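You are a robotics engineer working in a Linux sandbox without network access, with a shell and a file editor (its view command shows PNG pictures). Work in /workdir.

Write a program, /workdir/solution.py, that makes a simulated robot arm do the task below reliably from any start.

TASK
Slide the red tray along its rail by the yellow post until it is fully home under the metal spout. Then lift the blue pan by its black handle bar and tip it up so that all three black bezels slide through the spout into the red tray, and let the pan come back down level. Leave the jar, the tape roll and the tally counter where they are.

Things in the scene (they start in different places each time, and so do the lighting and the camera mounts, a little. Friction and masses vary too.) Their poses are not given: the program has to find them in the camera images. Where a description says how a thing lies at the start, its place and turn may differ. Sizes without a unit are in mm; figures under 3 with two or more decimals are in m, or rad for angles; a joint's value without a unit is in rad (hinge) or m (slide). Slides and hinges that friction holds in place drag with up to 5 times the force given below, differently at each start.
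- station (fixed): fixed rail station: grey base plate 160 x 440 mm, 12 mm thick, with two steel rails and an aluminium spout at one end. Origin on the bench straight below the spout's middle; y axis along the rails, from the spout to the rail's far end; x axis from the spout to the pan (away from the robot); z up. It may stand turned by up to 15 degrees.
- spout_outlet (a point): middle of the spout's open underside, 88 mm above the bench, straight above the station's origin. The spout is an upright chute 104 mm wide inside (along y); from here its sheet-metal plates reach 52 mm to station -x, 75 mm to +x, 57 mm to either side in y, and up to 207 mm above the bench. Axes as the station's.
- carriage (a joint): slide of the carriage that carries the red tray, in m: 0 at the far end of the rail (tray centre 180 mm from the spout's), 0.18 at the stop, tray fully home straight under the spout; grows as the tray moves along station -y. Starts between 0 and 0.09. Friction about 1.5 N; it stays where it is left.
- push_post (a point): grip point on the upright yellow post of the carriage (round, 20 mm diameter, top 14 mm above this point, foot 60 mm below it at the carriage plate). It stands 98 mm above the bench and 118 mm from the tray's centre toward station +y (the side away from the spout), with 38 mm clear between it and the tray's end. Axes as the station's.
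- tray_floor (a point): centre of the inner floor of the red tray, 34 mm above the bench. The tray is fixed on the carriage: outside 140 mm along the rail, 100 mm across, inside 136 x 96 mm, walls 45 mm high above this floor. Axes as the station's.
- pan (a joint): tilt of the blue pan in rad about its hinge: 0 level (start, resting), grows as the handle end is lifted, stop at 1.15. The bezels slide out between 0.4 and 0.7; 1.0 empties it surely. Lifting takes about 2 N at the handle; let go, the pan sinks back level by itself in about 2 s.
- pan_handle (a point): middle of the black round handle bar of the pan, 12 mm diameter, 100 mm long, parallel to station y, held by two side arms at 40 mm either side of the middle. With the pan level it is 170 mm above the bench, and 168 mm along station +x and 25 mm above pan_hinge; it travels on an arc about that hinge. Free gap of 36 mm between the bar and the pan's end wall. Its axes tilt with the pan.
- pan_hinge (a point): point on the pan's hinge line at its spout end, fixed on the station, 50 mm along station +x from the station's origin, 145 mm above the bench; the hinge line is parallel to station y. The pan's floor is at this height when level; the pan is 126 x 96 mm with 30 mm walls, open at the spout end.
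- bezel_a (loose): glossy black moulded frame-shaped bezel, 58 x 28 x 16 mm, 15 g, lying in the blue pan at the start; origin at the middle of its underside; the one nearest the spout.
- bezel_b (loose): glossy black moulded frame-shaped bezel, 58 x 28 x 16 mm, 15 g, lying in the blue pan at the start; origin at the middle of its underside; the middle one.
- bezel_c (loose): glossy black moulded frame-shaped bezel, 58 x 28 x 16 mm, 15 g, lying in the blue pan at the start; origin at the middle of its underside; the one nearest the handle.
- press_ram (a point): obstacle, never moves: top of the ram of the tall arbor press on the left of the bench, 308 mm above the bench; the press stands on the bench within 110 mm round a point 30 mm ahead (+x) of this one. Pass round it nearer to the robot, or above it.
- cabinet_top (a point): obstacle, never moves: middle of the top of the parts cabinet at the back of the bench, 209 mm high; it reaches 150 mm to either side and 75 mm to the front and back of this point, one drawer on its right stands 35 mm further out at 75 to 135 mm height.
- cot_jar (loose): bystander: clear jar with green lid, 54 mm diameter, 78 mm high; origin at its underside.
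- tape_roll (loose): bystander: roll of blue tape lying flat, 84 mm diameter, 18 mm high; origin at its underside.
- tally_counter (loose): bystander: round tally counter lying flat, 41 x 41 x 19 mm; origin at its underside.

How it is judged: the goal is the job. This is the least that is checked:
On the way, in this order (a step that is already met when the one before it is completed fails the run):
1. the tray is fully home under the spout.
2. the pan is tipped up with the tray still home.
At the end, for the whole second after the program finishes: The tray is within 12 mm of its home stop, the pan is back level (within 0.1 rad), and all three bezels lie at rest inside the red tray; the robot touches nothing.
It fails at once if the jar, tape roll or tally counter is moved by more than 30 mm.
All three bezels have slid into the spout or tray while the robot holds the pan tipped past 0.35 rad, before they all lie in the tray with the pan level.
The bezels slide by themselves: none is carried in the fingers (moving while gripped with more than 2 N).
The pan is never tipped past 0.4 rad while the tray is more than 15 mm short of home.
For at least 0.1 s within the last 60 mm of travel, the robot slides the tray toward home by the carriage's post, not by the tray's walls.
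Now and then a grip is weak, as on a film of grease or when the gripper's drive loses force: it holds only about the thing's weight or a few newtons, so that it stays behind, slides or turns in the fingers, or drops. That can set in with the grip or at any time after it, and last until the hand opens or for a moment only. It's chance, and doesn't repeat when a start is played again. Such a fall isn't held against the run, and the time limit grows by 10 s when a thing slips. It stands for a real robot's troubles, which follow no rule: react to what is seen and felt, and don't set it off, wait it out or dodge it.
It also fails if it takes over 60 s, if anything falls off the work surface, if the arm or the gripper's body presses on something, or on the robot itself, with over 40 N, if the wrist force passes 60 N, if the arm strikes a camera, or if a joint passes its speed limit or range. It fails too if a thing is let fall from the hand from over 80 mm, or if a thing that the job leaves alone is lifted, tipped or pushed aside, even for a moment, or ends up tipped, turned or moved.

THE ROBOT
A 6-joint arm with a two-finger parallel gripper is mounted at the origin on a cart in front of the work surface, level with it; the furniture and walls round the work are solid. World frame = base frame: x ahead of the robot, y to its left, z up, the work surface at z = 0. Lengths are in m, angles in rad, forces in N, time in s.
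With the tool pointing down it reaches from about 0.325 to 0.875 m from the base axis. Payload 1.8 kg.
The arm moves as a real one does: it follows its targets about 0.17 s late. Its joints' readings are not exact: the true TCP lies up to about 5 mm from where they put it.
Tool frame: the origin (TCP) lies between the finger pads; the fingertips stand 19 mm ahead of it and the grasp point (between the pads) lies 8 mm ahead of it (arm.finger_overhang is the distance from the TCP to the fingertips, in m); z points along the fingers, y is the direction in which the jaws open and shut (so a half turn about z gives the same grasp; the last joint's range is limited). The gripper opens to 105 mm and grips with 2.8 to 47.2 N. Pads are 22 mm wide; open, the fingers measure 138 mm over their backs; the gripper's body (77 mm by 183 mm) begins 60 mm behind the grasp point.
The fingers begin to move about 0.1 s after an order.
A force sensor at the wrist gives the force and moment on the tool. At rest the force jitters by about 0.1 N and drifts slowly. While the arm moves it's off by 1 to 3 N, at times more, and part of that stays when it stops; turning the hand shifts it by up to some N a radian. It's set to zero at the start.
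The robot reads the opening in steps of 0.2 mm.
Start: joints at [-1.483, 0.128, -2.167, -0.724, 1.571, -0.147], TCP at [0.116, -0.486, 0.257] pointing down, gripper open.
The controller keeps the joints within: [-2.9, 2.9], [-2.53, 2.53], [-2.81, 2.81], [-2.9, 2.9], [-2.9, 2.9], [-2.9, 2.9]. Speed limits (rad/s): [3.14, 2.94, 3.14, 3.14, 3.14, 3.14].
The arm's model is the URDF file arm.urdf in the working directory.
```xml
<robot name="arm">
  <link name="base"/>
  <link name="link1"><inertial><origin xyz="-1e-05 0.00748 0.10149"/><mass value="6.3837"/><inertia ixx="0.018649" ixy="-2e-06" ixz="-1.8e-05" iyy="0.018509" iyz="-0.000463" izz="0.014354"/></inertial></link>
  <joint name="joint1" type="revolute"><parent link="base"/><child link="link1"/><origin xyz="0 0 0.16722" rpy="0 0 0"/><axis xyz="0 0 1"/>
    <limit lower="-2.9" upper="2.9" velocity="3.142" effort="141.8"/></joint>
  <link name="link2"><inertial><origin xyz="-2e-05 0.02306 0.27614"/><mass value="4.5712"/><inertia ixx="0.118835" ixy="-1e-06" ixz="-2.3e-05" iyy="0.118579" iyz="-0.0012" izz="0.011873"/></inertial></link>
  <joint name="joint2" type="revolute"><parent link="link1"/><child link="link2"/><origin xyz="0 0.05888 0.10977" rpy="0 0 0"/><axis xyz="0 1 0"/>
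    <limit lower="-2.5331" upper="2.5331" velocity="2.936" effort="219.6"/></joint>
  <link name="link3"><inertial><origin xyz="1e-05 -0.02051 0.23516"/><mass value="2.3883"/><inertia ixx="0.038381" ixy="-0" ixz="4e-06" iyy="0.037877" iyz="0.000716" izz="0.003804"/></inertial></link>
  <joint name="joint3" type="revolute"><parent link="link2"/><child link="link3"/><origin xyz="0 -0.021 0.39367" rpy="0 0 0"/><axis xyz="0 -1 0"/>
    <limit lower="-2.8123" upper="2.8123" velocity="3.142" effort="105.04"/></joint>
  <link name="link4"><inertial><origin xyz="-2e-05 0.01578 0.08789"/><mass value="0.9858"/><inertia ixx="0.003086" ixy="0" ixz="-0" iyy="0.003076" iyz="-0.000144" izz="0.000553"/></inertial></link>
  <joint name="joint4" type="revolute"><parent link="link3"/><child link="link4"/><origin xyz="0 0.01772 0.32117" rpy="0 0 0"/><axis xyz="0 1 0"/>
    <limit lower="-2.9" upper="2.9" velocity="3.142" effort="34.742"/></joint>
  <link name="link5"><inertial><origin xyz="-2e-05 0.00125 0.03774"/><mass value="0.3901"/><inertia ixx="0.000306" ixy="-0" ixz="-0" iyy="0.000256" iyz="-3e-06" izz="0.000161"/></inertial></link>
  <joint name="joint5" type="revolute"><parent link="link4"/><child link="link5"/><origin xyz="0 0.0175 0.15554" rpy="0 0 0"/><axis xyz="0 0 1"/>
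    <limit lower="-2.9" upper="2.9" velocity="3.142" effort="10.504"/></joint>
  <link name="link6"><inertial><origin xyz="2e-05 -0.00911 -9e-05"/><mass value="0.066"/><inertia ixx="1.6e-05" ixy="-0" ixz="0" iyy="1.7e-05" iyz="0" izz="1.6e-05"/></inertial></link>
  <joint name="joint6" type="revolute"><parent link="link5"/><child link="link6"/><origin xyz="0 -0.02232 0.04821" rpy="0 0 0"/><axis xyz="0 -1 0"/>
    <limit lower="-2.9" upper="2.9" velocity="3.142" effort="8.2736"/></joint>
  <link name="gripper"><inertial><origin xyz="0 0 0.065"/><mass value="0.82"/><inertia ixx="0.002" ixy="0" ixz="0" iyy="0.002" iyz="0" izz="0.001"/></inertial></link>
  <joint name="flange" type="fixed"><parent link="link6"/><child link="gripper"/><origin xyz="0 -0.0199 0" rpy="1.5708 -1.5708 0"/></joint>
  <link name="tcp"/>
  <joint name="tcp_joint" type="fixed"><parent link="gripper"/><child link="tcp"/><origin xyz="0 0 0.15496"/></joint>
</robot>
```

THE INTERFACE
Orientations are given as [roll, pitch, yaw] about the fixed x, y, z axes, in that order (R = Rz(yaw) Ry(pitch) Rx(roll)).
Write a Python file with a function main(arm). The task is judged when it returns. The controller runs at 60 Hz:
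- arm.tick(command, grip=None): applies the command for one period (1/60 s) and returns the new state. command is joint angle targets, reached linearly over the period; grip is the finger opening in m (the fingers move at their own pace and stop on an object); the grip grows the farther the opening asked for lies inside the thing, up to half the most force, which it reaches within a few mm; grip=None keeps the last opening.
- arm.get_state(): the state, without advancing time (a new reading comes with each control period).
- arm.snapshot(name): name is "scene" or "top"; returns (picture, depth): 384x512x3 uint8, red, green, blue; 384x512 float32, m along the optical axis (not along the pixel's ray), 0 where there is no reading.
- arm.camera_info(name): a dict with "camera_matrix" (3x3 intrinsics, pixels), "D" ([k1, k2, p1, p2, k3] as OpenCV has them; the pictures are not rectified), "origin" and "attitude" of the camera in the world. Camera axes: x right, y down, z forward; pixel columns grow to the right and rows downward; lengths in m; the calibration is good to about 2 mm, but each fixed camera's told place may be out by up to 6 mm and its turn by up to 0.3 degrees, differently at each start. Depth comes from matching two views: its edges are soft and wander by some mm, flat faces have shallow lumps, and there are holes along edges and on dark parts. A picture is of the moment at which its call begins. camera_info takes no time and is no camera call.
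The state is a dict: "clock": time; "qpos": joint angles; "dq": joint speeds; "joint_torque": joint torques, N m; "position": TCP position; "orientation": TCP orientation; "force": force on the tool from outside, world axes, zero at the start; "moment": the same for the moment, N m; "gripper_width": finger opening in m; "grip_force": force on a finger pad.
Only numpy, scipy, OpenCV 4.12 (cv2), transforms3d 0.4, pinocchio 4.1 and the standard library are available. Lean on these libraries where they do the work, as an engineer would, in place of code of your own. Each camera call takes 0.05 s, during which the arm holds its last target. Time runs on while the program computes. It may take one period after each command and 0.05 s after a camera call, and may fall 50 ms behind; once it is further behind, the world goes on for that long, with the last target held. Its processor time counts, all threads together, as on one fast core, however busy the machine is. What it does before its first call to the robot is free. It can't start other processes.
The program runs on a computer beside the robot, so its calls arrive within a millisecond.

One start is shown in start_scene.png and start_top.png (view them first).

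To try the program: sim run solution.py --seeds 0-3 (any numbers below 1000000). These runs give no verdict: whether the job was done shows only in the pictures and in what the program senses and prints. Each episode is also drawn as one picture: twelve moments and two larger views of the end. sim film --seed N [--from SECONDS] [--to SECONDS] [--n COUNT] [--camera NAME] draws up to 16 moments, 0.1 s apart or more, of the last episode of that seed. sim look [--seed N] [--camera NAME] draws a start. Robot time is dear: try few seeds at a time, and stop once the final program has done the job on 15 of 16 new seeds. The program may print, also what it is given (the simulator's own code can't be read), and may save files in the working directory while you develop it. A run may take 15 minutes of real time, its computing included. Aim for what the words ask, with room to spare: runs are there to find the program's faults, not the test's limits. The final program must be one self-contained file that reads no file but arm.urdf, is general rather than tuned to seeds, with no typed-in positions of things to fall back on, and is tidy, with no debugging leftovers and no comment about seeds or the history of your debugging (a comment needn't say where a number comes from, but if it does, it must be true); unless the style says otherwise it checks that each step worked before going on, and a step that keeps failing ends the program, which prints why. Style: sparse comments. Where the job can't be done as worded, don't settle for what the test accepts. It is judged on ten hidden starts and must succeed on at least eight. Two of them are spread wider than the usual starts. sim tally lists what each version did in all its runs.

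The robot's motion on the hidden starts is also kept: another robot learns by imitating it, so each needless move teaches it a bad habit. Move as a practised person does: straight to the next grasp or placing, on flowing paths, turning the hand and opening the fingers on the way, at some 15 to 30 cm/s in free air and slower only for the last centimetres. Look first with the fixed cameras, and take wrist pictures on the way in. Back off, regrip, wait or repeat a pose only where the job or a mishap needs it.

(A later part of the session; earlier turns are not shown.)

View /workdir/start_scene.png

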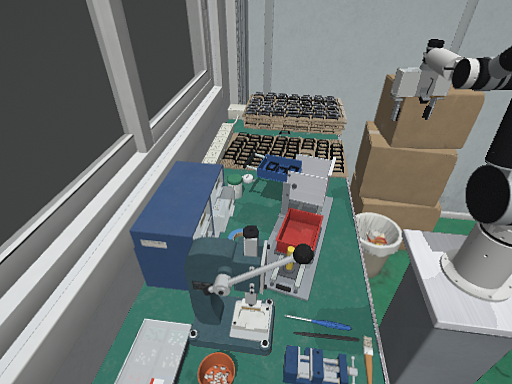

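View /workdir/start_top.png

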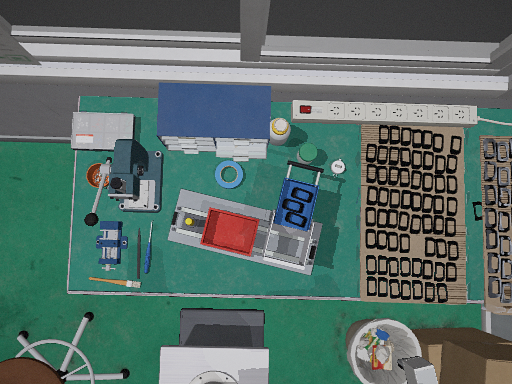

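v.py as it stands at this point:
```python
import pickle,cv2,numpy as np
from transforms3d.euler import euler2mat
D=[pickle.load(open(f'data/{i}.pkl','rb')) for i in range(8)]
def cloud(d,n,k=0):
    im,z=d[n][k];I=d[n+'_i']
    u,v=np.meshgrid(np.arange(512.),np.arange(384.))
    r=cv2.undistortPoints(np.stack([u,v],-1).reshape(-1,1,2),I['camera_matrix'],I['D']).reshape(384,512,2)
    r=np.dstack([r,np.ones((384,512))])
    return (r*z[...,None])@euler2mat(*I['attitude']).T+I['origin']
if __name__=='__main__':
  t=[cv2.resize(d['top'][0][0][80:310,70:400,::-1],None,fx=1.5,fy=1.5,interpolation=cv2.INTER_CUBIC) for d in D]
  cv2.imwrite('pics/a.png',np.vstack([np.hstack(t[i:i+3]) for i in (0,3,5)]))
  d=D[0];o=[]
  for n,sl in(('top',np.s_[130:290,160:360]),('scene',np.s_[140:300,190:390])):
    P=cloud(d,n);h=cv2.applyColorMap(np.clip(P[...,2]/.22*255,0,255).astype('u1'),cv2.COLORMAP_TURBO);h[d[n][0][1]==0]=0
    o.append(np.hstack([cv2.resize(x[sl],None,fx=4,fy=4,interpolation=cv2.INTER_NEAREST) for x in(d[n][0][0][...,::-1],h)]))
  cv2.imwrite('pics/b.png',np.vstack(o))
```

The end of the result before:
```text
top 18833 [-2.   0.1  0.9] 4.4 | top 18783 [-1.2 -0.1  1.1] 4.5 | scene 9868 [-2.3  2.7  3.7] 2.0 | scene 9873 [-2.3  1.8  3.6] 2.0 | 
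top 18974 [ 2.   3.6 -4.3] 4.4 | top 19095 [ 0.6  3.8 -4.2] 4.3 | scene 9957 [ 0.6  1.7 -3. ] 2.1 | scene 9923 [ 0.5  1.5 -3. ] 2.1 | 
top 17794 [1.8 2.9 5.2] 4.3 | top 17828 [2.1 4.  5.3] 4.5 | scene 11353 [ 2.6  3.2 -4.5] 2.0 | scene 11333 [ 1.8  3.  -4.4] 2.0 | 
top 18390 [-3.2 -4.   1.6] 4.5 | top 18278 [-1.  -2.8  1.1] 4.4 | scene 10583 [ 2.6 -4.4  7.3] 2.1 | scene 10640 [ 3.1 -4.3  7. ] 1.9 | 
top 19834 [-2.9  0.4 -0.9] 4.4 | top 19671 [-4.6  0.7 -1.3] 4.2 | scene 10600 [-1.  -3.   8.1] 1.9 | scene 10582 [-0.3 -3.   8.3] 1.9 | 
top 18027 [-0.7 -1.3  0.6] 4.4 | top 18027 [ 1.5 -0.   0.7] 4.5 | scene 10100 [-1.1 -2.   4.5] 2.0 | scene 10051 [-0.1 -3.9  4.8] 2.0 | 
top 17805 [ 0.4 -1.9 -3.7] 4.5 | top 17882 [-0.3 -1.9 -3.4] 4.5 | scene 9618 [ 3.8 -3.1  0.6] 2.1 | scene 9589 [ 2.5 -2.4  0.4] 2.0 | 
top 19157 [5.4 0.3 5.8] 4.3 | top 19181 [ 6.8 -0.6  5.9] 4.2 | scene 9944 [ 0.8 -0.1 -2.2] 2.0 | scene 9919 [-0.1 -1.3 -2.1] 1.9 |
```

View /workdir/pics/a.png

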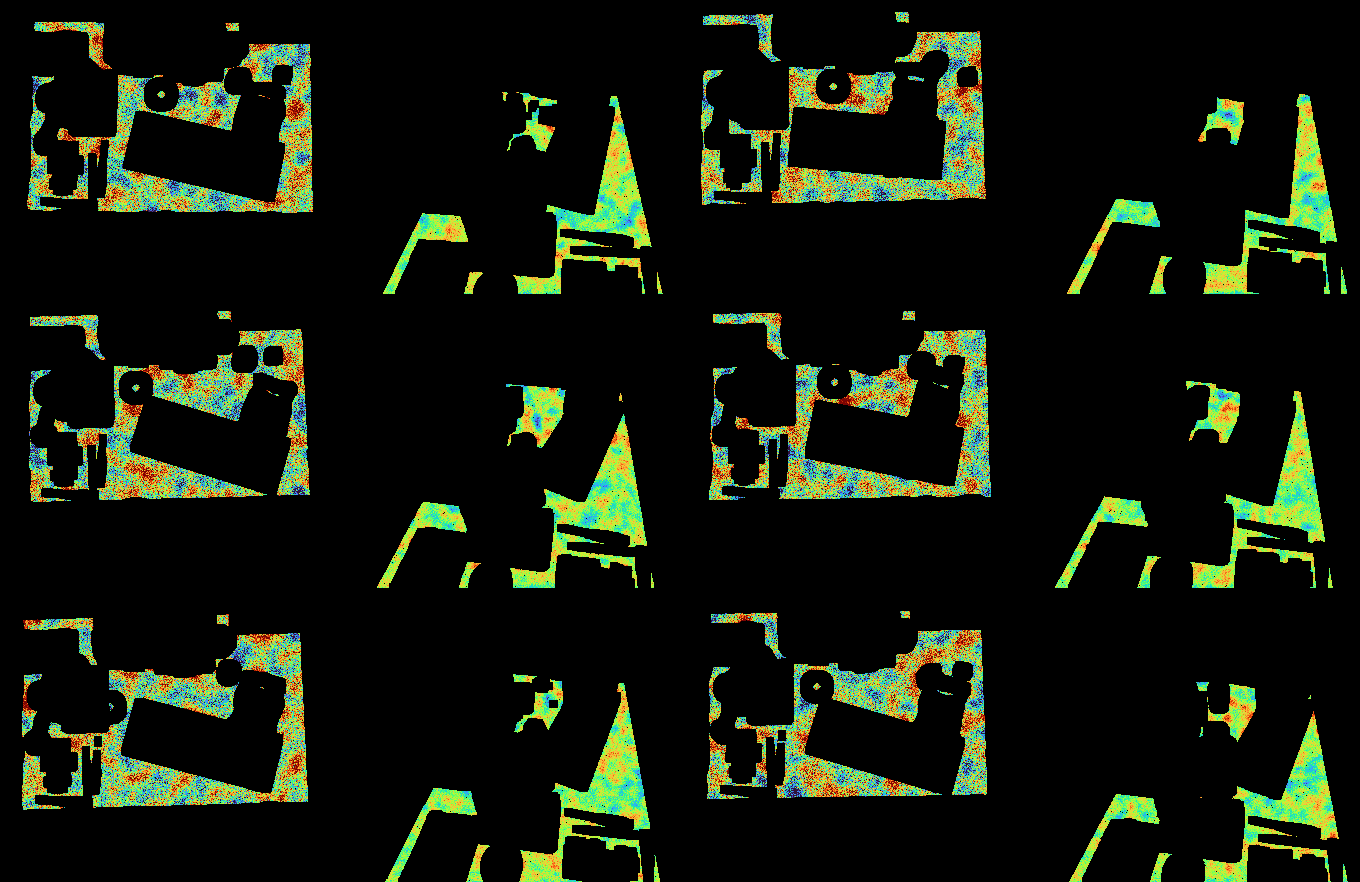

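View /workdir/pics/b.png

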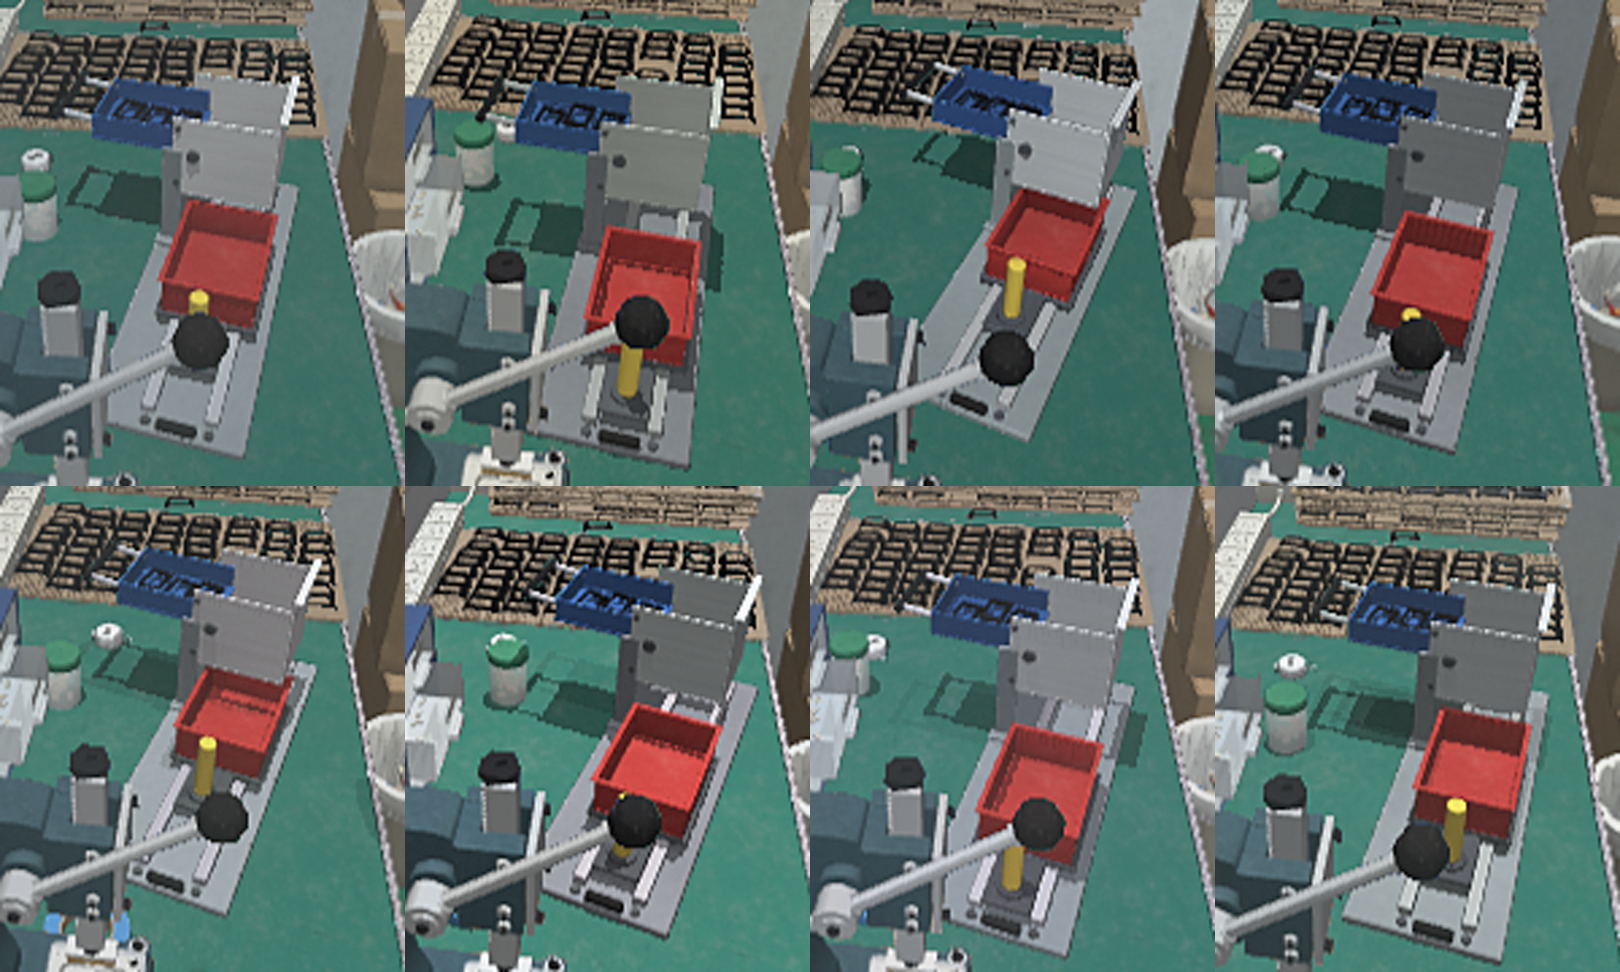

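```bash
cd /workdir; cat > percep.py <<'E'
"""Slide the tray home by its post, then tip the pan's bezels into it."""
import itertools
from dataclasses import dataclass

import cv2
import numpy as np
import pinocchio as pin
from scipy import ndimage
from scipy.interpolate import BSpline
from scipy.optimize import least_squares
from scipy.spatial.transform import Rotation

DT = 1 / 60
LAG = 0.17
X, Y, Z = np.eye(3)

# Dimensions in the station's frame.
POST_HOME = np.array([0.0, 0.118, 0.098])
POST_DIAMETER = 0.020
HINGE = np.array([0.050, 0.0, 0.145])
LEVER = np.array([0.168, 0.0, 0.025])
BAR_DIAMETER = 0.012


class Failure(Exception):
    pass


def box(xs, ys, zs):
    return np.array(list(itertools.product(xs, ys, zs)))


def cylinder(diameter, u, v, ends):
    turn = np.linspace(0, 2 * np.pi, 16, endpoint=False)[:, None]
    ring = diameter / 2 * (np.cos(turn) * u + np.sin(turn) * v)
    return np.vstack([ring + end for end in ends])


def tilted(angle):
    return Rotation.from_rotvec(-angle * Y)


def handle_at(angle):
    return HINGE + tilted(angle).apply(LEVER)


TRAY_SHAPE = box((-0.05, 0.05), (-0.07, 0.07), (0.032, 0.079))
POST_SHAPE = POST_HOME + cylinder(POST_DIAMETER, X, Y, (-0.060 * Z, 0.014 * Z))
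PAN_SHAPE = HINGE + box((0.0, 0.126), (-0.048, 0.048), (-0.002, 0.030))
BAR_SHAPE = handle_at(0) + cylinder(BAR_DIAMETER, X, Z, (-0.05 * Y, 0.05 * Y))


@dataclass
class Station:
    origin: np.ndarray
    yaw: float

    @property
    def turn(self):
        return Rotation.from_rotvec(self.yaw * Z)

    def world(self, points):
        return self.origin + self.turn.apply(points)

    def local(self, points):
        return self.turn.apply(points - self.origin, inverse=True)


class Camera:
    def __init__(self, arm, name):
        info = arm.camera_info(name)
        self.arm, self.name = arm, name
        self.matrix, self.distortion = np.array(info["camera_matrix"]), np.array(info["D"])
        self.origin = np.array(info["origin"])
        self.axes = Rotation.from_euler("xyz", info["attitude"]).as_matrix()

    def look(self):
        picture, self.depth = self.arm.snapshot(self.name)
        hue, saturation, value = cv2.split(cv2.cvtColor(picture, cv2.COLOR_RGB2HSV))
        vivid = (saturation > 90) & (value > 40)
        self.red = vivid & ((hue < 9) | (hue > 170))
        self.yellow = vivid & (hue > 18) & (hue < 36)
        self.green = vivid & (hue > 65) & (hue < 92)
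        self.blue = vivid & (hue > 97) & (hue < 125)
        self.value = value

    def rays(self, pixels):
        flat = cv2.undistortPoints(pixels.astype(float)[:, None], self.matrix, self.distortion)
        return np.empty((0, 2)) if flat is None else flat[:, 0]

    def project(self, points):
        seen = (points - self.origin) @ self.axes
        return seen[:, :2] / seen[:, 2:]

    def cloud(self, mask):
        rows, columns = np.nonzero(mask & (self.depth > 0))
        rays = np.c_[self.rays(np.c_[columns, rows]), np.ones(len(rows))]
        return self.origin + (rays * self.depth[rows, columns, None]) @ self.axes.T

    def level(self, pictures):
        """Correct the told tilt and height so that the green bench mat lies at z = 0."""
        mat = []
        for _ in range(pictures):
            self.look()
            mat.append(self.cloud(cv2.erode(np.uint8(self.green), np.ones((7, 7))) > 0))
        mat = np.vstack(mat)
        mat = mat[abs(mat[:, 2]) < 0.025] - self.origin * (1, 1, 0)
        if len(mat) < 1000:
            raise Failure(f"the {self.name} camera does not see the bench")
        a, b, height = np.linalg.lstsq(np.c_[mat[:, :2], np.ones(len(mat))], mat[:, 2], rcond=None)[0]
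        self.axes = Rotation.from_rotvec([-b, a, 0]).as_matrix() @ self.axes
        self.origin[2] -= height

    def region(self, points, margin=0):
        """Mask of the pixels that the hull of the world points covers."""
        pixels = cv2.projectPoints((points - self.origin) @ self.axes, np.zeros(3), np.zeros(3),
                                   self.matrix, self.distortion)[0]
        mask = np.zeros(self.depth.shape, np.uint8)
        cv2.fillConvexPoly(mask, cv2.convexHull(np.int32(pixels.round())), 1)
        return cv2.dilate(mask, np.ones((2 * margin + 1,) * 2)) > 0

    def blob(self, mask, fits, name):
        """The largest patch of the mask whose middle in the world fits, and that middle."""
        _, labels, stats, _ = cv2.connectedComponentsWithStats(np.uint8(mask))
        areas = stats[1:, cv2.CC_STAT_AREA]
        for label in np.argsort(-areas)[:np.sum(areas >= 15)] + 1:
            points = self.cloud(labels == label)
            if len(points) and fits(np.median(points, axis=0)):
                return labels == label, np.median(points, axis=0)
        raise Failure(f"the {self.name} camera does not see the {name}")

    def outline(self, mask):
        solid = np.zeros(mask.shape, np.uint8)
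        cv2.drawContours(solid, cv2.findContours(np.uint8(mask), cv2.RETR_EXTERNAL, cv2.CHAIN_APPROX_NONE)[0], -1, 1, -1)
        edges = [np.argwhere(np.diff(solid, axis=k)) + 0.5 * np.eye(2)[k] for k in (0, 1)]
        return self.rays(np.vstack(edges)[:, ::-1])

    def misfit(self, outline, points):
        """Pixels by which each outline point lies outside the hull of the world points."""
        flat = self.project(points)
        hull = flat[cv2.convexHull(np.float32(flat), returnPoints=False)[:, 0]]
        normals = (np.roll(hull, -1, axis=0) - hull)[:, ::-1] * (1, -1)
        normals /= np.linalg.norm(normals, axis=1, keepdims=True)
        return self.matrix[0, 0] * (outline @ normals.T - (hull * normals).sum(axis=1)).max(axis=1)


def robust_fit(residuals, guess):
    for loss, scale in (("soft_l1", 1.0), ("cauchy", 0.6)):
        fit = least_squares(residuals, guess, loss=loss, f_scale=scale, x_scale=0.01, ftol=1e-4, max_nfev=25)
        guess = fit.x
    if np.median(abs(fit.fun)) > 1.5:
        raise Failure("the outlines in the picture do not match the station")
    return fit.x


def find_station(top, scene):
    """The station's pose, and how far the tray is short of home."""
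    tray, tray_at = top.blob(top.red, lambda p: 0.02 < p[2] < 0.09, "tray")
    pan, pan_at = top.blob(top.blue, lambda p: 0.12 < p[2] < 0.185 and np.linalg.norm(p - tray_at) < 0.3, "pan")
    post, post_at = top.blob(top.yellow, lambda p: p[2] > 0.03 and np.linalg.norm(p - tray_at) < 0.16, "post")
    pan_middle = PAN_SHAPE.mean(axis=0) * X
    dx, dy, _ = post_at - pan_at
    yaw = np.arctan2(dy, dx) - np.arccos(-pan_middle[0] / np.hypot(dx, dy))
    rough = Station(pan_at * (1, 1, 0) - Rotation.from_rotvec(yaw * Z).apply(pan_middle), yaw)
    parts = [(top.outline(tray), TRAY_SHAPE, Y), (top.outline(post), POST_SHAPE, Y), (top.outline(pan), PAN_SHAPE, 0)]

    def residuals(camera, x, y, yaw, short):
        station = Station(np.array([x, y, 0]), yaw)
        return np.concatenate([camera.misfit(outline, station.world(shape + short * slide))
                               for outline, shape, slide in parts])

    x, y, yaw, short = robust_fit(lambda p: residuals(top, *p),
                                  [*rough.origin[:2], yaw, rough.local(post_at)[1] - POST_HOME[1]])
    seen = Station(np.array([x, y, 0]), yaw)
    parts = [(scene.outline(colour & scene.region(seen.world(shape + short * slide), 8)), shape, slide)
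             for colour, shape, slide in ((scene.red, TRAY_SHAPE, Y), (scene.blue, PAN_SHAPE, 0))]
    second = robust_fit(lambda p: residuals(scene, *p, yaw, short), [x, y])
    return seen, short, second
E
cat > v3.py <<'E'
from v import D
from percep import *
import time
np.set_printoptions(precision=1,suppress=True)
class A:
    def __init__(s,d): s.d=d;s.k=0
    def camera_info(s,n): return s.d[n+'_i']
    def snapshot(s,n): s.k+=1;return s.d[n][s.k%2]
o=[];o2=[]
for d in D:
    t=time.process_time()
    a=A(d);top=Camera(a,'top');sc=Camera(a,'scene');top.level(2);sc.level(2)
    st,short,sec=find_station(top,sc)
    t=time.process_time()-t
    reg=top.region(st.world(BAR_SHAPE),3);m=reg&(top.value<60)&~top.green
    ol=top.outline(m);b=robust_fit(lambda p:top.misfit(ol,st.world(BAR_SHAPE+[p[0]-.1,p[1]-.1,0])),[.1,.1])-.1
    ol=top.outline(top.yellow&top.region(st.world(POST_SHAPE+short*Y),4));pp=robust_fit(lambda p:top.misfit(ol,st.world(POST_SHAPE+[p[0]-.1,p[1]-.1+short,0])),[.1,.1])-.1
    ol=top.outline(~top.green&top.region(st.world(box((-.085,0),(-.08,.33),(0,.012)))))
    r=np.c_[ol,np.ones(len(ol))]@top.axes.T;P=st.local(top.origin+r*((.012-top.origin[2])/r[:,2:]));P=P[(P[:,0]<-.045)&(P[:,1]>.08)&(P[:,1]<.31)]
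    print(st.origin*1e3,round(np.degrees(st.yaw),2),round(short*1e3,1),'scene',(sec-st.origin[:2])*1e3,'bar',b*1e3,'post',pp*1e3,'plate',np.polyfit(P[:,1],P[:,0],1)*1e3,round(t,2))
    for c,n,s,oo in((top,'top',st,o),(sc,'scene',Station(np.r_[sec,0],st.yaw),o2)):
        im=cv2.resize(d[n][0][0][...,::-1],None,fx=4,fy=4,interpolation=cv2.INTER_CUBIC)
        f=lambda P:((c.project(s.world(P))*c.matrix[0,0]+c.matrix[:2,2])*4+1.5).round().astype('i4')
        for sh in(TRAY_SHAPE+short*Y,POST_SHAPE+short*Y,PAN_SHAPE,BAR_SHAPE): cv2.polylines(im,[cv2.convexHull(f(sh))],True,(255,0,255))
        u,v=f(np.array([[.08,.11,.1]]))[0];oo.append(im[v-250:v+250,u-280:u+280])
cv2.imwrite('pics/a.png',np.vstack([np.hstack(o[:3]),np.hstack(o2[:3])]))
P=top.cloud(top.depth>0);P=P[(P[:,2]>.15)&(P[:,1]>.12)&(P[:,0]>.3)&(P[:,0]<.72)&(P[:,1]<.6)]
for x in np.arange(.45,.72,.03):
    q=P[(P[:,0]>x)&(P[:,0]<x+.03)]
    if len(q):print(round(x,2),q[:,1].min().round(3),q[:,2].max().round(3))
E
OMP_NUM_THREADS=1 python v3.py
```

View /workdir/pics/a.png

```text
[ 445.2 -205.1    0. ] -12.72 125.3 scene [-8.3 -1.5] bar [0.  0.2] post [-0.1 -0.8] plate [ -0.1 -68.2] 0.06
[ 454.9 -178.2    0. ] -6.56 167.9 scene [ 9.5 -2.3] bar [ 0.3 -0.2] post [-0.4  0. ] plate [ -0.7 -68.8] 0.05
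[ 424.8 -228.9    0. ] -18.95 96.0 scene [-4.2  5.1] bar [-0.3  0.1] post [ 0.1 -3.6] plate [ -3.4 -67.6] 0.05
[ 445.9 -209.4    0. ] -11.72 152.2 scene [-1.3 10.3] bar [0.1 0.1] post [0.1 1.8] plate [ -3.3 -67.7] 0.05
[ 442.7 -214.6    0. ] -16.31 96.9 scene [4.3 5.9] bar [-0.2 -1.1] post [ 0.8 -3.6] plate [  3.  -67.1] 0.05
[ 417.5 -215.4    0. ] -17.37 160.1 scene [ 7.1 -1.2] bar [-0.5 -1.9] post [ 0.2 -1.4] plate [ -0.  -67.4] 0.05
[ 433.2 -183.1    0. ] -14.55 179.1 scene [ 2.7 -2.9] bar [-0.1  0.1] post [-0.5 -1.9] plate [  9.3 -71.6] 0.05
[ 420.7 -223.7    0. ] -9.93 129.3 scene [2.2 3. ] bar [-0.4  0.2] post [0.7 1.3] plate [  0.7 -67.1] 0.05
0.48 0.277 0.342
0.51 0.289 0.31
0.54 0.204 0.267
0.57 0.205 0.319
0.6 0.199 0.297
0.63 0.197 0.271
0.66 0.211 0.269
0.69 0.216 0.261
```

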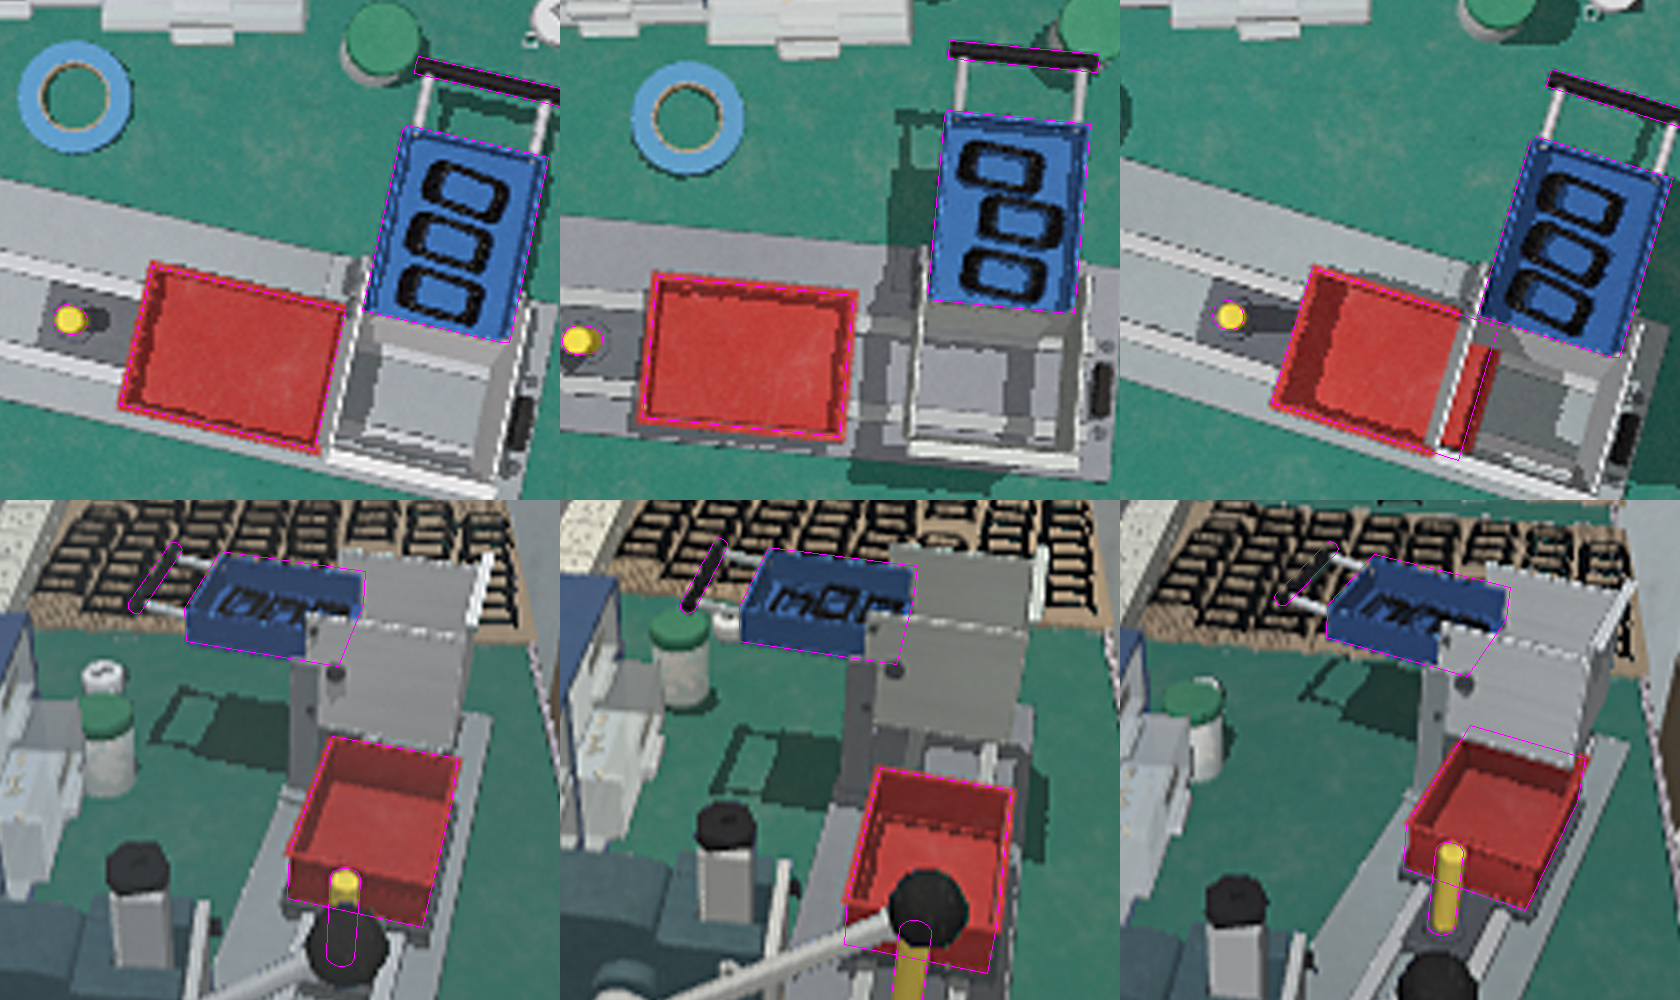

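```bash
cd /workdir; python - <<'E'
s=open('percep.py').read()
s=s[:s.index('def find_station')].replace("from scipy import ndimage\n","")
s=s.replace('BAR_SHAPE = handle_at(0) + cylinder(BAR_DIAMETER, X, Z, (-0.05 * Y, 0.05 * Y))\n','')
s+='''class Eyes:
    """Both fixed cameras. Each keeps its own estimate of the station, so that its mounting error cancels later."""

    def __init__(self, arm):
        self.top, self.scene = Camera(arm, "top"), Camera(arm, "scene")
        self.top.level(3)
        self.scene.level(2)
        self.views = {}

    def rough_station(self):
        top = self.top
        tray = top.blob(top.red, lambda p: 0.02 < p[2] < 0.09, "tray")
        pan = top.blob(top.blue, lambda p: 0.12 < p[2] < 0.185 and np.linalg.norm(p - tray) < 0.3, "pan")
        post = top.blob(top.yellow, lambda p: p[2] > 0.03 and np.linalg.norm(p - tray) < 0.16, "post")
        pan_middle = PAN_SHAPE.mean(axis=0) * X
        dx, dy, _ = post - pan
        yaw = np.arctan2(dy, dx) - np.arccos(-pan_middle[0] / np.hypot(dx, dy))
        station = Station(pan * (1, 1, 0) - Rotation.from_rotvec(yaw * Z).apply(pan_middle), yaw)
        return station, station.local(post)[1] - POST_HOME[1]

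    def find_station(self):
        """The station's pose, and how far the tray is short of home."""
        def shapes(short):
            return {"red": TRAY_SHAPE + short * Y, "yellow": POST_SHAPE + short * Y, "blue": PAN_SHAPE}

        def matcher(camera, near, near_short):
            outlines = {colour: camera.outline(colour, near.world(shape)) for colour, shape in shapes(near_short).items()}

            def residuals(x, y, yaw, short):
                station = Station(np.array([x, y, 0]), yaw)
                return np.concatenate([camera.misfit(outlines[colour], station.world(shape))
                                       for colour, shape in shapes(short).items()])
            return residuals

        rough, short = self.rough_station()
        from_top = matcher(self.top, rough, short)
        x, y, yaw, short = robust_fit(lambda p: from_top(*p), [*rough.origin[:2], rough.yaw, short])
        self.views[self.top] = Station(np.array([x, y, 0]), yaw)
        from_scene = matcher(self.scene, self.views[self.top], short)
        x, y = robust_fit(lambda p: from_scene(*p, yaw, short), [x, y])
        self.views[self.scene] = Station(np.array([x, y, 0]), yaw)
        return Station(np.mean([view.origin for view in self.views.values()], axis=0), yaw), short

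    def read_joint(self, values, parts):
        """The joint value at which the parts {colour: shape for a value} best match the scene picture."""
        camera, station = self.scene, self.views[self.scene]
        camera.look()
        score = np.zeros(len(values))
        for colour, shape_at in parts.items():
            shapes = [station.world(shape_at(value)) for value in values]
            outline = camera.outline(colour, np.vstack(shapes))
            score += [np.exp(-camera.misfit(outline, shape) ** 2).sum() for shape in shapes]
        if score.max() < 20:
            raise Failure("the scene camera has lost sight of the station")
        return values[score.argmax()]

    def tray_short(self):
        return self.read_joint(np.arange(-0.01, 0.19, 0.002),
                               {"red": lambda s: TRAY_SHAPE + s * Y, "yellow": lambda s: POST_SHAPE + s * Y})

    def pan_angle(self):
        return self.read_joint(np.arange(0, 1.15, 0.025), {"blue": lambda a: HINGE + tilted(a).apply(PAN_SHAPE - HINGE)})

    def pan_is_empty(self):
        return True


def paced(length, speed, creep=0.0, creep_speed=0.05, acceleration=0.6):
    """Distance covered at each period of a smooth move that slows down for its last `creep` metres."""
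    s = np.linspace(0, max(length, 1e-4), 400)
    left = s[-1] - s
    v = np.minimum(speed, np.sqrt(2 * acceleration * np.minimum(s, left)))
    v = np.minimum(v, np.sqrt(creep_speed ** 2 + 2 * acceleration * np.maximum(left - creep, 0)))
    t = np.r_[0, np.cumsum(2 * np.diff(s) / (v[1:] + v[:-1]))]
    steps = np.diff(np.interp(np.arange(0, t[-1] + DT, DT), t, s))
    return np.cumsum(np.convolve(steps, np.full(7, 1 / 7)))


class Hand:
    """Cartesian control of the grasp point between the pads."""

    def __init__(self, arm):
        self.model = pin.buildModelFromUrdf("arm.urdf")
        self.data = self.model.createData()
        self.tcp = self.model.getFrameId("tcp")
        self.arm = arm
        self.state = arm.get_state()
        self.joints = np.array(self.state["qpos"])
        self.target = self.position
        self.attitude = Rotation.from_euler("xyz", self.state["orientation"])
        self.bias = np.zeros(3)

    @property
    def position(self):
        return self.state["position"] + Rotation.from_euler("xyz", self.state["orientation"]).apply(GRASP_POINT)

    @property
    def force(self):
        return self.state["force"] - self.bias

    @property
    def width(self):
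        return self.state["gripper_width"]

    def tare(self):
        self.bias = np.array(self.state["force"])

    def holds(self, diameter):
        return abs(self.width - diameter) < 0.003

    def step(self, target, attitude=None, grip=None):
        self.target = target
        if attitude is not None:
            self.attitude = attitude
        goal = pin.SE3(self.attitude.as_matrix(), target - self.attitude.apply(GRASP_POINT))
        joints = self.joints.copy()
        for _ in range(3):
            jacobian = pin.computeFrameJacobian(self.model, self.data, joints, self.tcp)
            pin.framesForwardKinematics(self.model, self.data, joints)
            joints += np.linalg.solve(jacobian, pin.log6(self.data.oMf[self.tcp].actInv(goal)).vector)
        if (np.any(abs(joints - self.joints) > 0.9 * DT * self.model.velocityLimit)
                or np.any(abs(joints) > self.model.upperPositionLimit - 0.03)):
            raise Failure("the path is beyond the arm's joint limits")
        self.joints = joints
        self.state = self.arm.tick(joints, grip)

    def hold(self, seconds, grip=None):
        for _ in range(round(seconds / DT)):
            self.step(self.target, grip=grip)

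    def glide(self, points, attitude, grip, speed=0.28, creep=0.015):
        """Move through free air to the last point, on a spline that rounds off the others."""
        points = np.vstack([self.target, *points])
        degree = min(3, len(points) - 1)
        knots = np.pad(np.linspace(0, 1, len(points) - degree + 1), degree, mode="edge")
        curve = BSpline(knots, points, degree)
        u = np.linspace(0, 1, 400)
        along = np.r_[0, np.cumsum(np.linalg.norm(np.diff(curve(u), axis=0), axis=1))]
        start, turn = self.attitude, (attitude * self.attitude.inv()).as_rotvec()
        distances = paced(along[-1], speed, creep, 0.07)
        self.tare()
        for distance in distances:
            share = np.sin(np.pi / 2 * min(1, distance / (0.85 * distances[-1]))) ** 2
            self.step(curve(np.interp(distance, along, u)), Rotation.from_rotvec(share * turn) * start, grip)
            if np.linalg.norm(self.force) > 25:
                raise Failure("the hand ran into something")

    def grasp(self, diameter):
        """Close on a fixed round part, moving over to it when one finger touches first."""
        jaw = self.attitude.apply(Y)
        self.hold(0.15, grip=diameter - SQUEEZE)
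        self.tare()
        firm = 0
        for _ in range(round(2 / DT)):
            push = self.force @ jaw
            self.step(self.target + give(push) * jaw)
            firm = firm + 1 if self.holds(diameter) and self.state["grip_force"] > 1 and abs(push) < 4 else 0
            if firm >= 5 or self.width < diameter - 0.004:
                break
        return self.holds(diameter)

    def release(self, opening):
        closed = self.width
        for _ in range(round(1 / DT)):
            self.step(self.target, grip=opening)
            if self.width > min(closed + 0.006, opening - 0.002):
                return
        raise Failure("the gripper does not open")


def give(force):
    """The step by which the hand yields in one period to a force across its path."""
    return DT * np.clip(0.001 * (force - np.clip(force, -2, 2)), -0.02, 0.02)


class Job:
    def __init__(self, arm):
        self.hand = Hand(arm)
        self.eyes = Eyes(arm)
        self.station, self.short = self.eyes.find_station()

    def attitude(self, angle=0.0):
        return self.station.turn * tilted(angle) * HAND_DOWN

    def learn_offset(self, gripped):
        """A centred grip shows where the station lies along its x axis by the arm's own measure."""
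        self.station.origin = self.station.world((self.station.local(self.hand.target) - gripped) * X)

    def push_to_stop(self):
        """Slide the gripped post toward home until the stop is felt or the post is lost."""
        hand = self.hand
        across, home = self.station.turn.apply([X, -Y])
        distances = paced(self.short + OVERTRAVEL, 0.15, OVERTRAVEL + 0.005, 0.015, 0.4)
        drag = []
        for advance in np.diff(distances, prepend=0):
            hand.step(hand.target + advance * home + give(hand.force @ across) * across)
            drag.append(-hand.force @ home)
            if drag[-1] > 14 or not hand.holds(POST_DIAMETER):
                break

    def slide_tray(self):
        hand, station = self.hand, self.station
        post = POST_HOME + self.short * Y
        way = [post * (1, 1, 0) + (-0.05, -0.04, 0.27), post + 0.09 * Z]
        for _ in range(TRIES):
            hand.glide(station.world([*way, post]), self.attitude(), POST_OPENING)
            if hand.grasp(POST_DIAMETER):
                self.learn_offset(post)
                self.push_to_stop()
            hand.release(POST_OPENING)
            self.short = self.eyes.tray_short()
            if self.short < 0.007:
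                return
            post, way = POST_HOME + self.short * Y, []
        raise Failure("the tray does not reach its stop")

    def swing(self, start, end, creep=0.0):
        """Carry the gripped bar along its arc, the hand turning with the pan. False if the bar is lost."""
        hand, station = self.hand, self.station
        radius = np.linalg.norm(LEVER)
        last = start
        for distance in paced(abs(end - start) * radius, 0.12, creep, 0.03, 0.3):
            angle = start + np.sign(end - start) * distance / radius
            jaw = hand.attitude.apply(Y)
            advance = station.turn.apply(handle_at(angle) - handle_at(last))
            hand.step(hand.target + advance + give(hand.force @ jaw) * jaw, self.attitude(angle))
            last = angle
            if not hand.holds(BAR_DIAMETER):
                return False
        return True

    def empty_pan(self):
        hand, station = self.hand, self.station
        bar = handle_at(0)
        way = [POST_HOME + (0, 0.005, 0.08), POST_HOME + (0.09, 0, 0.14), bar + 0.075 * Z]
        hand.glide(station.world([*way, bar + 0.04 * Z, bar]), self.attitude(), BAR_OPENING)
        if hand.grasp(BAR_DIAMETER):
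            self.learn_offset(bar)
            self.swing(0, 1.0)
            hand.hold(0.4)
            self.eyes.pan_angle()
            self.swing(1.0, 0, 0.005)
        hand.release(BAR_OPENING)
        self.eyes.pan_angle()
        hand.glide([hand.target + 0.04 * Z], hand.attitude, BAR_OPENING, creep=0)


def main(arm):
    try:
        job = Job(arm)
        job.slide_tray()
        job.empty_pan()
    except Failure as failure:
        print("Stopped:", failure)
'''
s=s.replace("BAR_DIAMETER = 0.012\n","""BAR_DIAMETER = 0.012

GRASP_POINT = 0.008 * Z
HAND_DOWN = Rotation.from_euler("xyz", [np.pi, 0, -np.pi / 2])
POST_OPENING = 0.050
BAR_OPENING = 0.032
SQUEEZE = 0.008
OVERTRAVEL = 0.009
TRIES = 4
""")
s=s.replace('''The largest patch of the mask whose middle in the world fits, and that middle.''','The middle, in the world, of the largest patch of the mask whose middle fits.').replace("return labels == label, np.median","return np.median")
s=s.replace('''    def outline(self, mask):
''','''    def outline(self, colour, near):
        """Rays through the outer edges of the patches of a colour near the world points."""
        mask = getattr(self, colour) & self.region(near, 10)
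''')
open('solution.py','w').write(s)
E
cat > wrap.txt <<'E'

_main=main
def main(arm):
    import pickle,hashlib
    L=[];S=[]
    class W:
        def __getattr__(s,n): return getattr(arm,n)
        def tick(s,q,g=None):
            st=arm.tick(q,g);L.append((np.array(q),g,st));return st
        def snapshot(s,n):
            t=arm.get_state()['clock'];r=arm.snapshot(n);S.append((t,n,r));return r
    def trace(c,n):
        f=getattr(c,n,None)
        def g(*a,**k):
            i=len(L);r=f(*a,**k);st=arm.get_state()
            print('%.2f'%st['clock'],n,np.round(r,4) if isinstance(r,float) else r,'w %.1f'%(st['gripper_width']*1e3),'Fmax %.1f'%max([np.linalg.norm(l[2]['force']) for l in L[i:]]+[0]), np.round(a[0].station.origin*1e3,1) if n=='learn_offset' else '');return r
        if f: setattr(c,n,g)
    for c,ns in((Eyes,'find_station tray_short pan_angle pan_is_empty'),(Hand,'glide grasp'),(Job,'push_to_stop swing learn_offset')):
        for n in ns.split(): trace(c,n)
    w=W()
    try: _main(w)
    finally:
        w.snapshot('top');w.snapshot('scene')
        I={n:arm.camera_info(n) for n in('top','scene')}
        f='data/L%s.pkl'%hashlib.md5(I['top']['origin'].tobytes()).hexdigest()[:5];print(f)
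        pickle.dump((L,S,I),open(f,'wb'))
E
cat solution.py wrap.txt > dbg.py; sim run dbg.py --seeds 0-1
```

```text
seed 0: ran (18.57 s)
  peaks (forces smoothed over 0.04 s; joint_speed as a share of its limit): {'wrist_N': 56.14, 'joint_speed': 0.42}
  printed:
    0.25 find_station (Station(origin=array([ 0.44189401, -0.2060529 ,  0.        ]), yaw=np.float64(-0.2224298959442708)), np.float64(0.125306807908393)) w 105.3 Fmax 0.0 
    3.48 glide None w 50.0 Fmax 5.1 
    5.63 grasp True w 19.4 Fmax 51.6 
    5.63 learn_offset None w 19.4 Fmax 0.0 [ 437.8 -205.1    0. ]
    7.65 push_to_stop None w 19.4 Fmax 57.4 
    7.87 tray_short 0.0 w 34.2 Fmax 0.0 
    9.93 glide None w 32.1 Fmax 19.4 
    11.95 grasp True w 11.6 Fmax 32.4 
    11.95 learn_offset None w 11.6 Fmax 0.0 [ 439.9 -205.6    0. ]
    13.87 swing True w 11.6 Fmax 13.8 
    14.32 pan_angle 0.95 w 11.6 Fmax 0.0 
    16.33 swing True w 11.6 Fmax 28.4 
    16.55 pan_angle 0.0 w 26.0 Fmax 0.0 
    17.17 glide None w 32.1 Fmax 4.7 
    data/Lc2145.pkl
seed 1: ran (8.48 s)
  peaks (forces smoothed over 0.04 s; joint_speed as a share of its limit): {'wrist_N': 44.44, 'joint_speed': 0.33}
  printed:
    0.25 find_station (Station(origin=array([ 0.45945675, -0.17881589,  0.        ]), yaw=np.float64(-0.11445451525173657)), np.float64(0.1679347649482184)) w 105.3 Fmax 0.0 
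    3.68 glide None w 50.0 Fmax 3.8 
    4.15 grasp True w 19.4 Fmax 21.3 
    4.15 learn_offset None w 19.4 Fmax 0.0 [ 460.3 -178.9    0. ]
    6.52 push_to_stop None w 19.4 Fmax 46.8 
    6.73 tray_short 0.002 w 34.2 Fmax 0.0 
    Stopped: the hand ran into something
    data/L0638e.pkl
seed 0 drawn, picture: /workdir/pics/film_10_0.png
seed 1 drawn, picture: /workdir/pics/film_10_1.png
2 run
```

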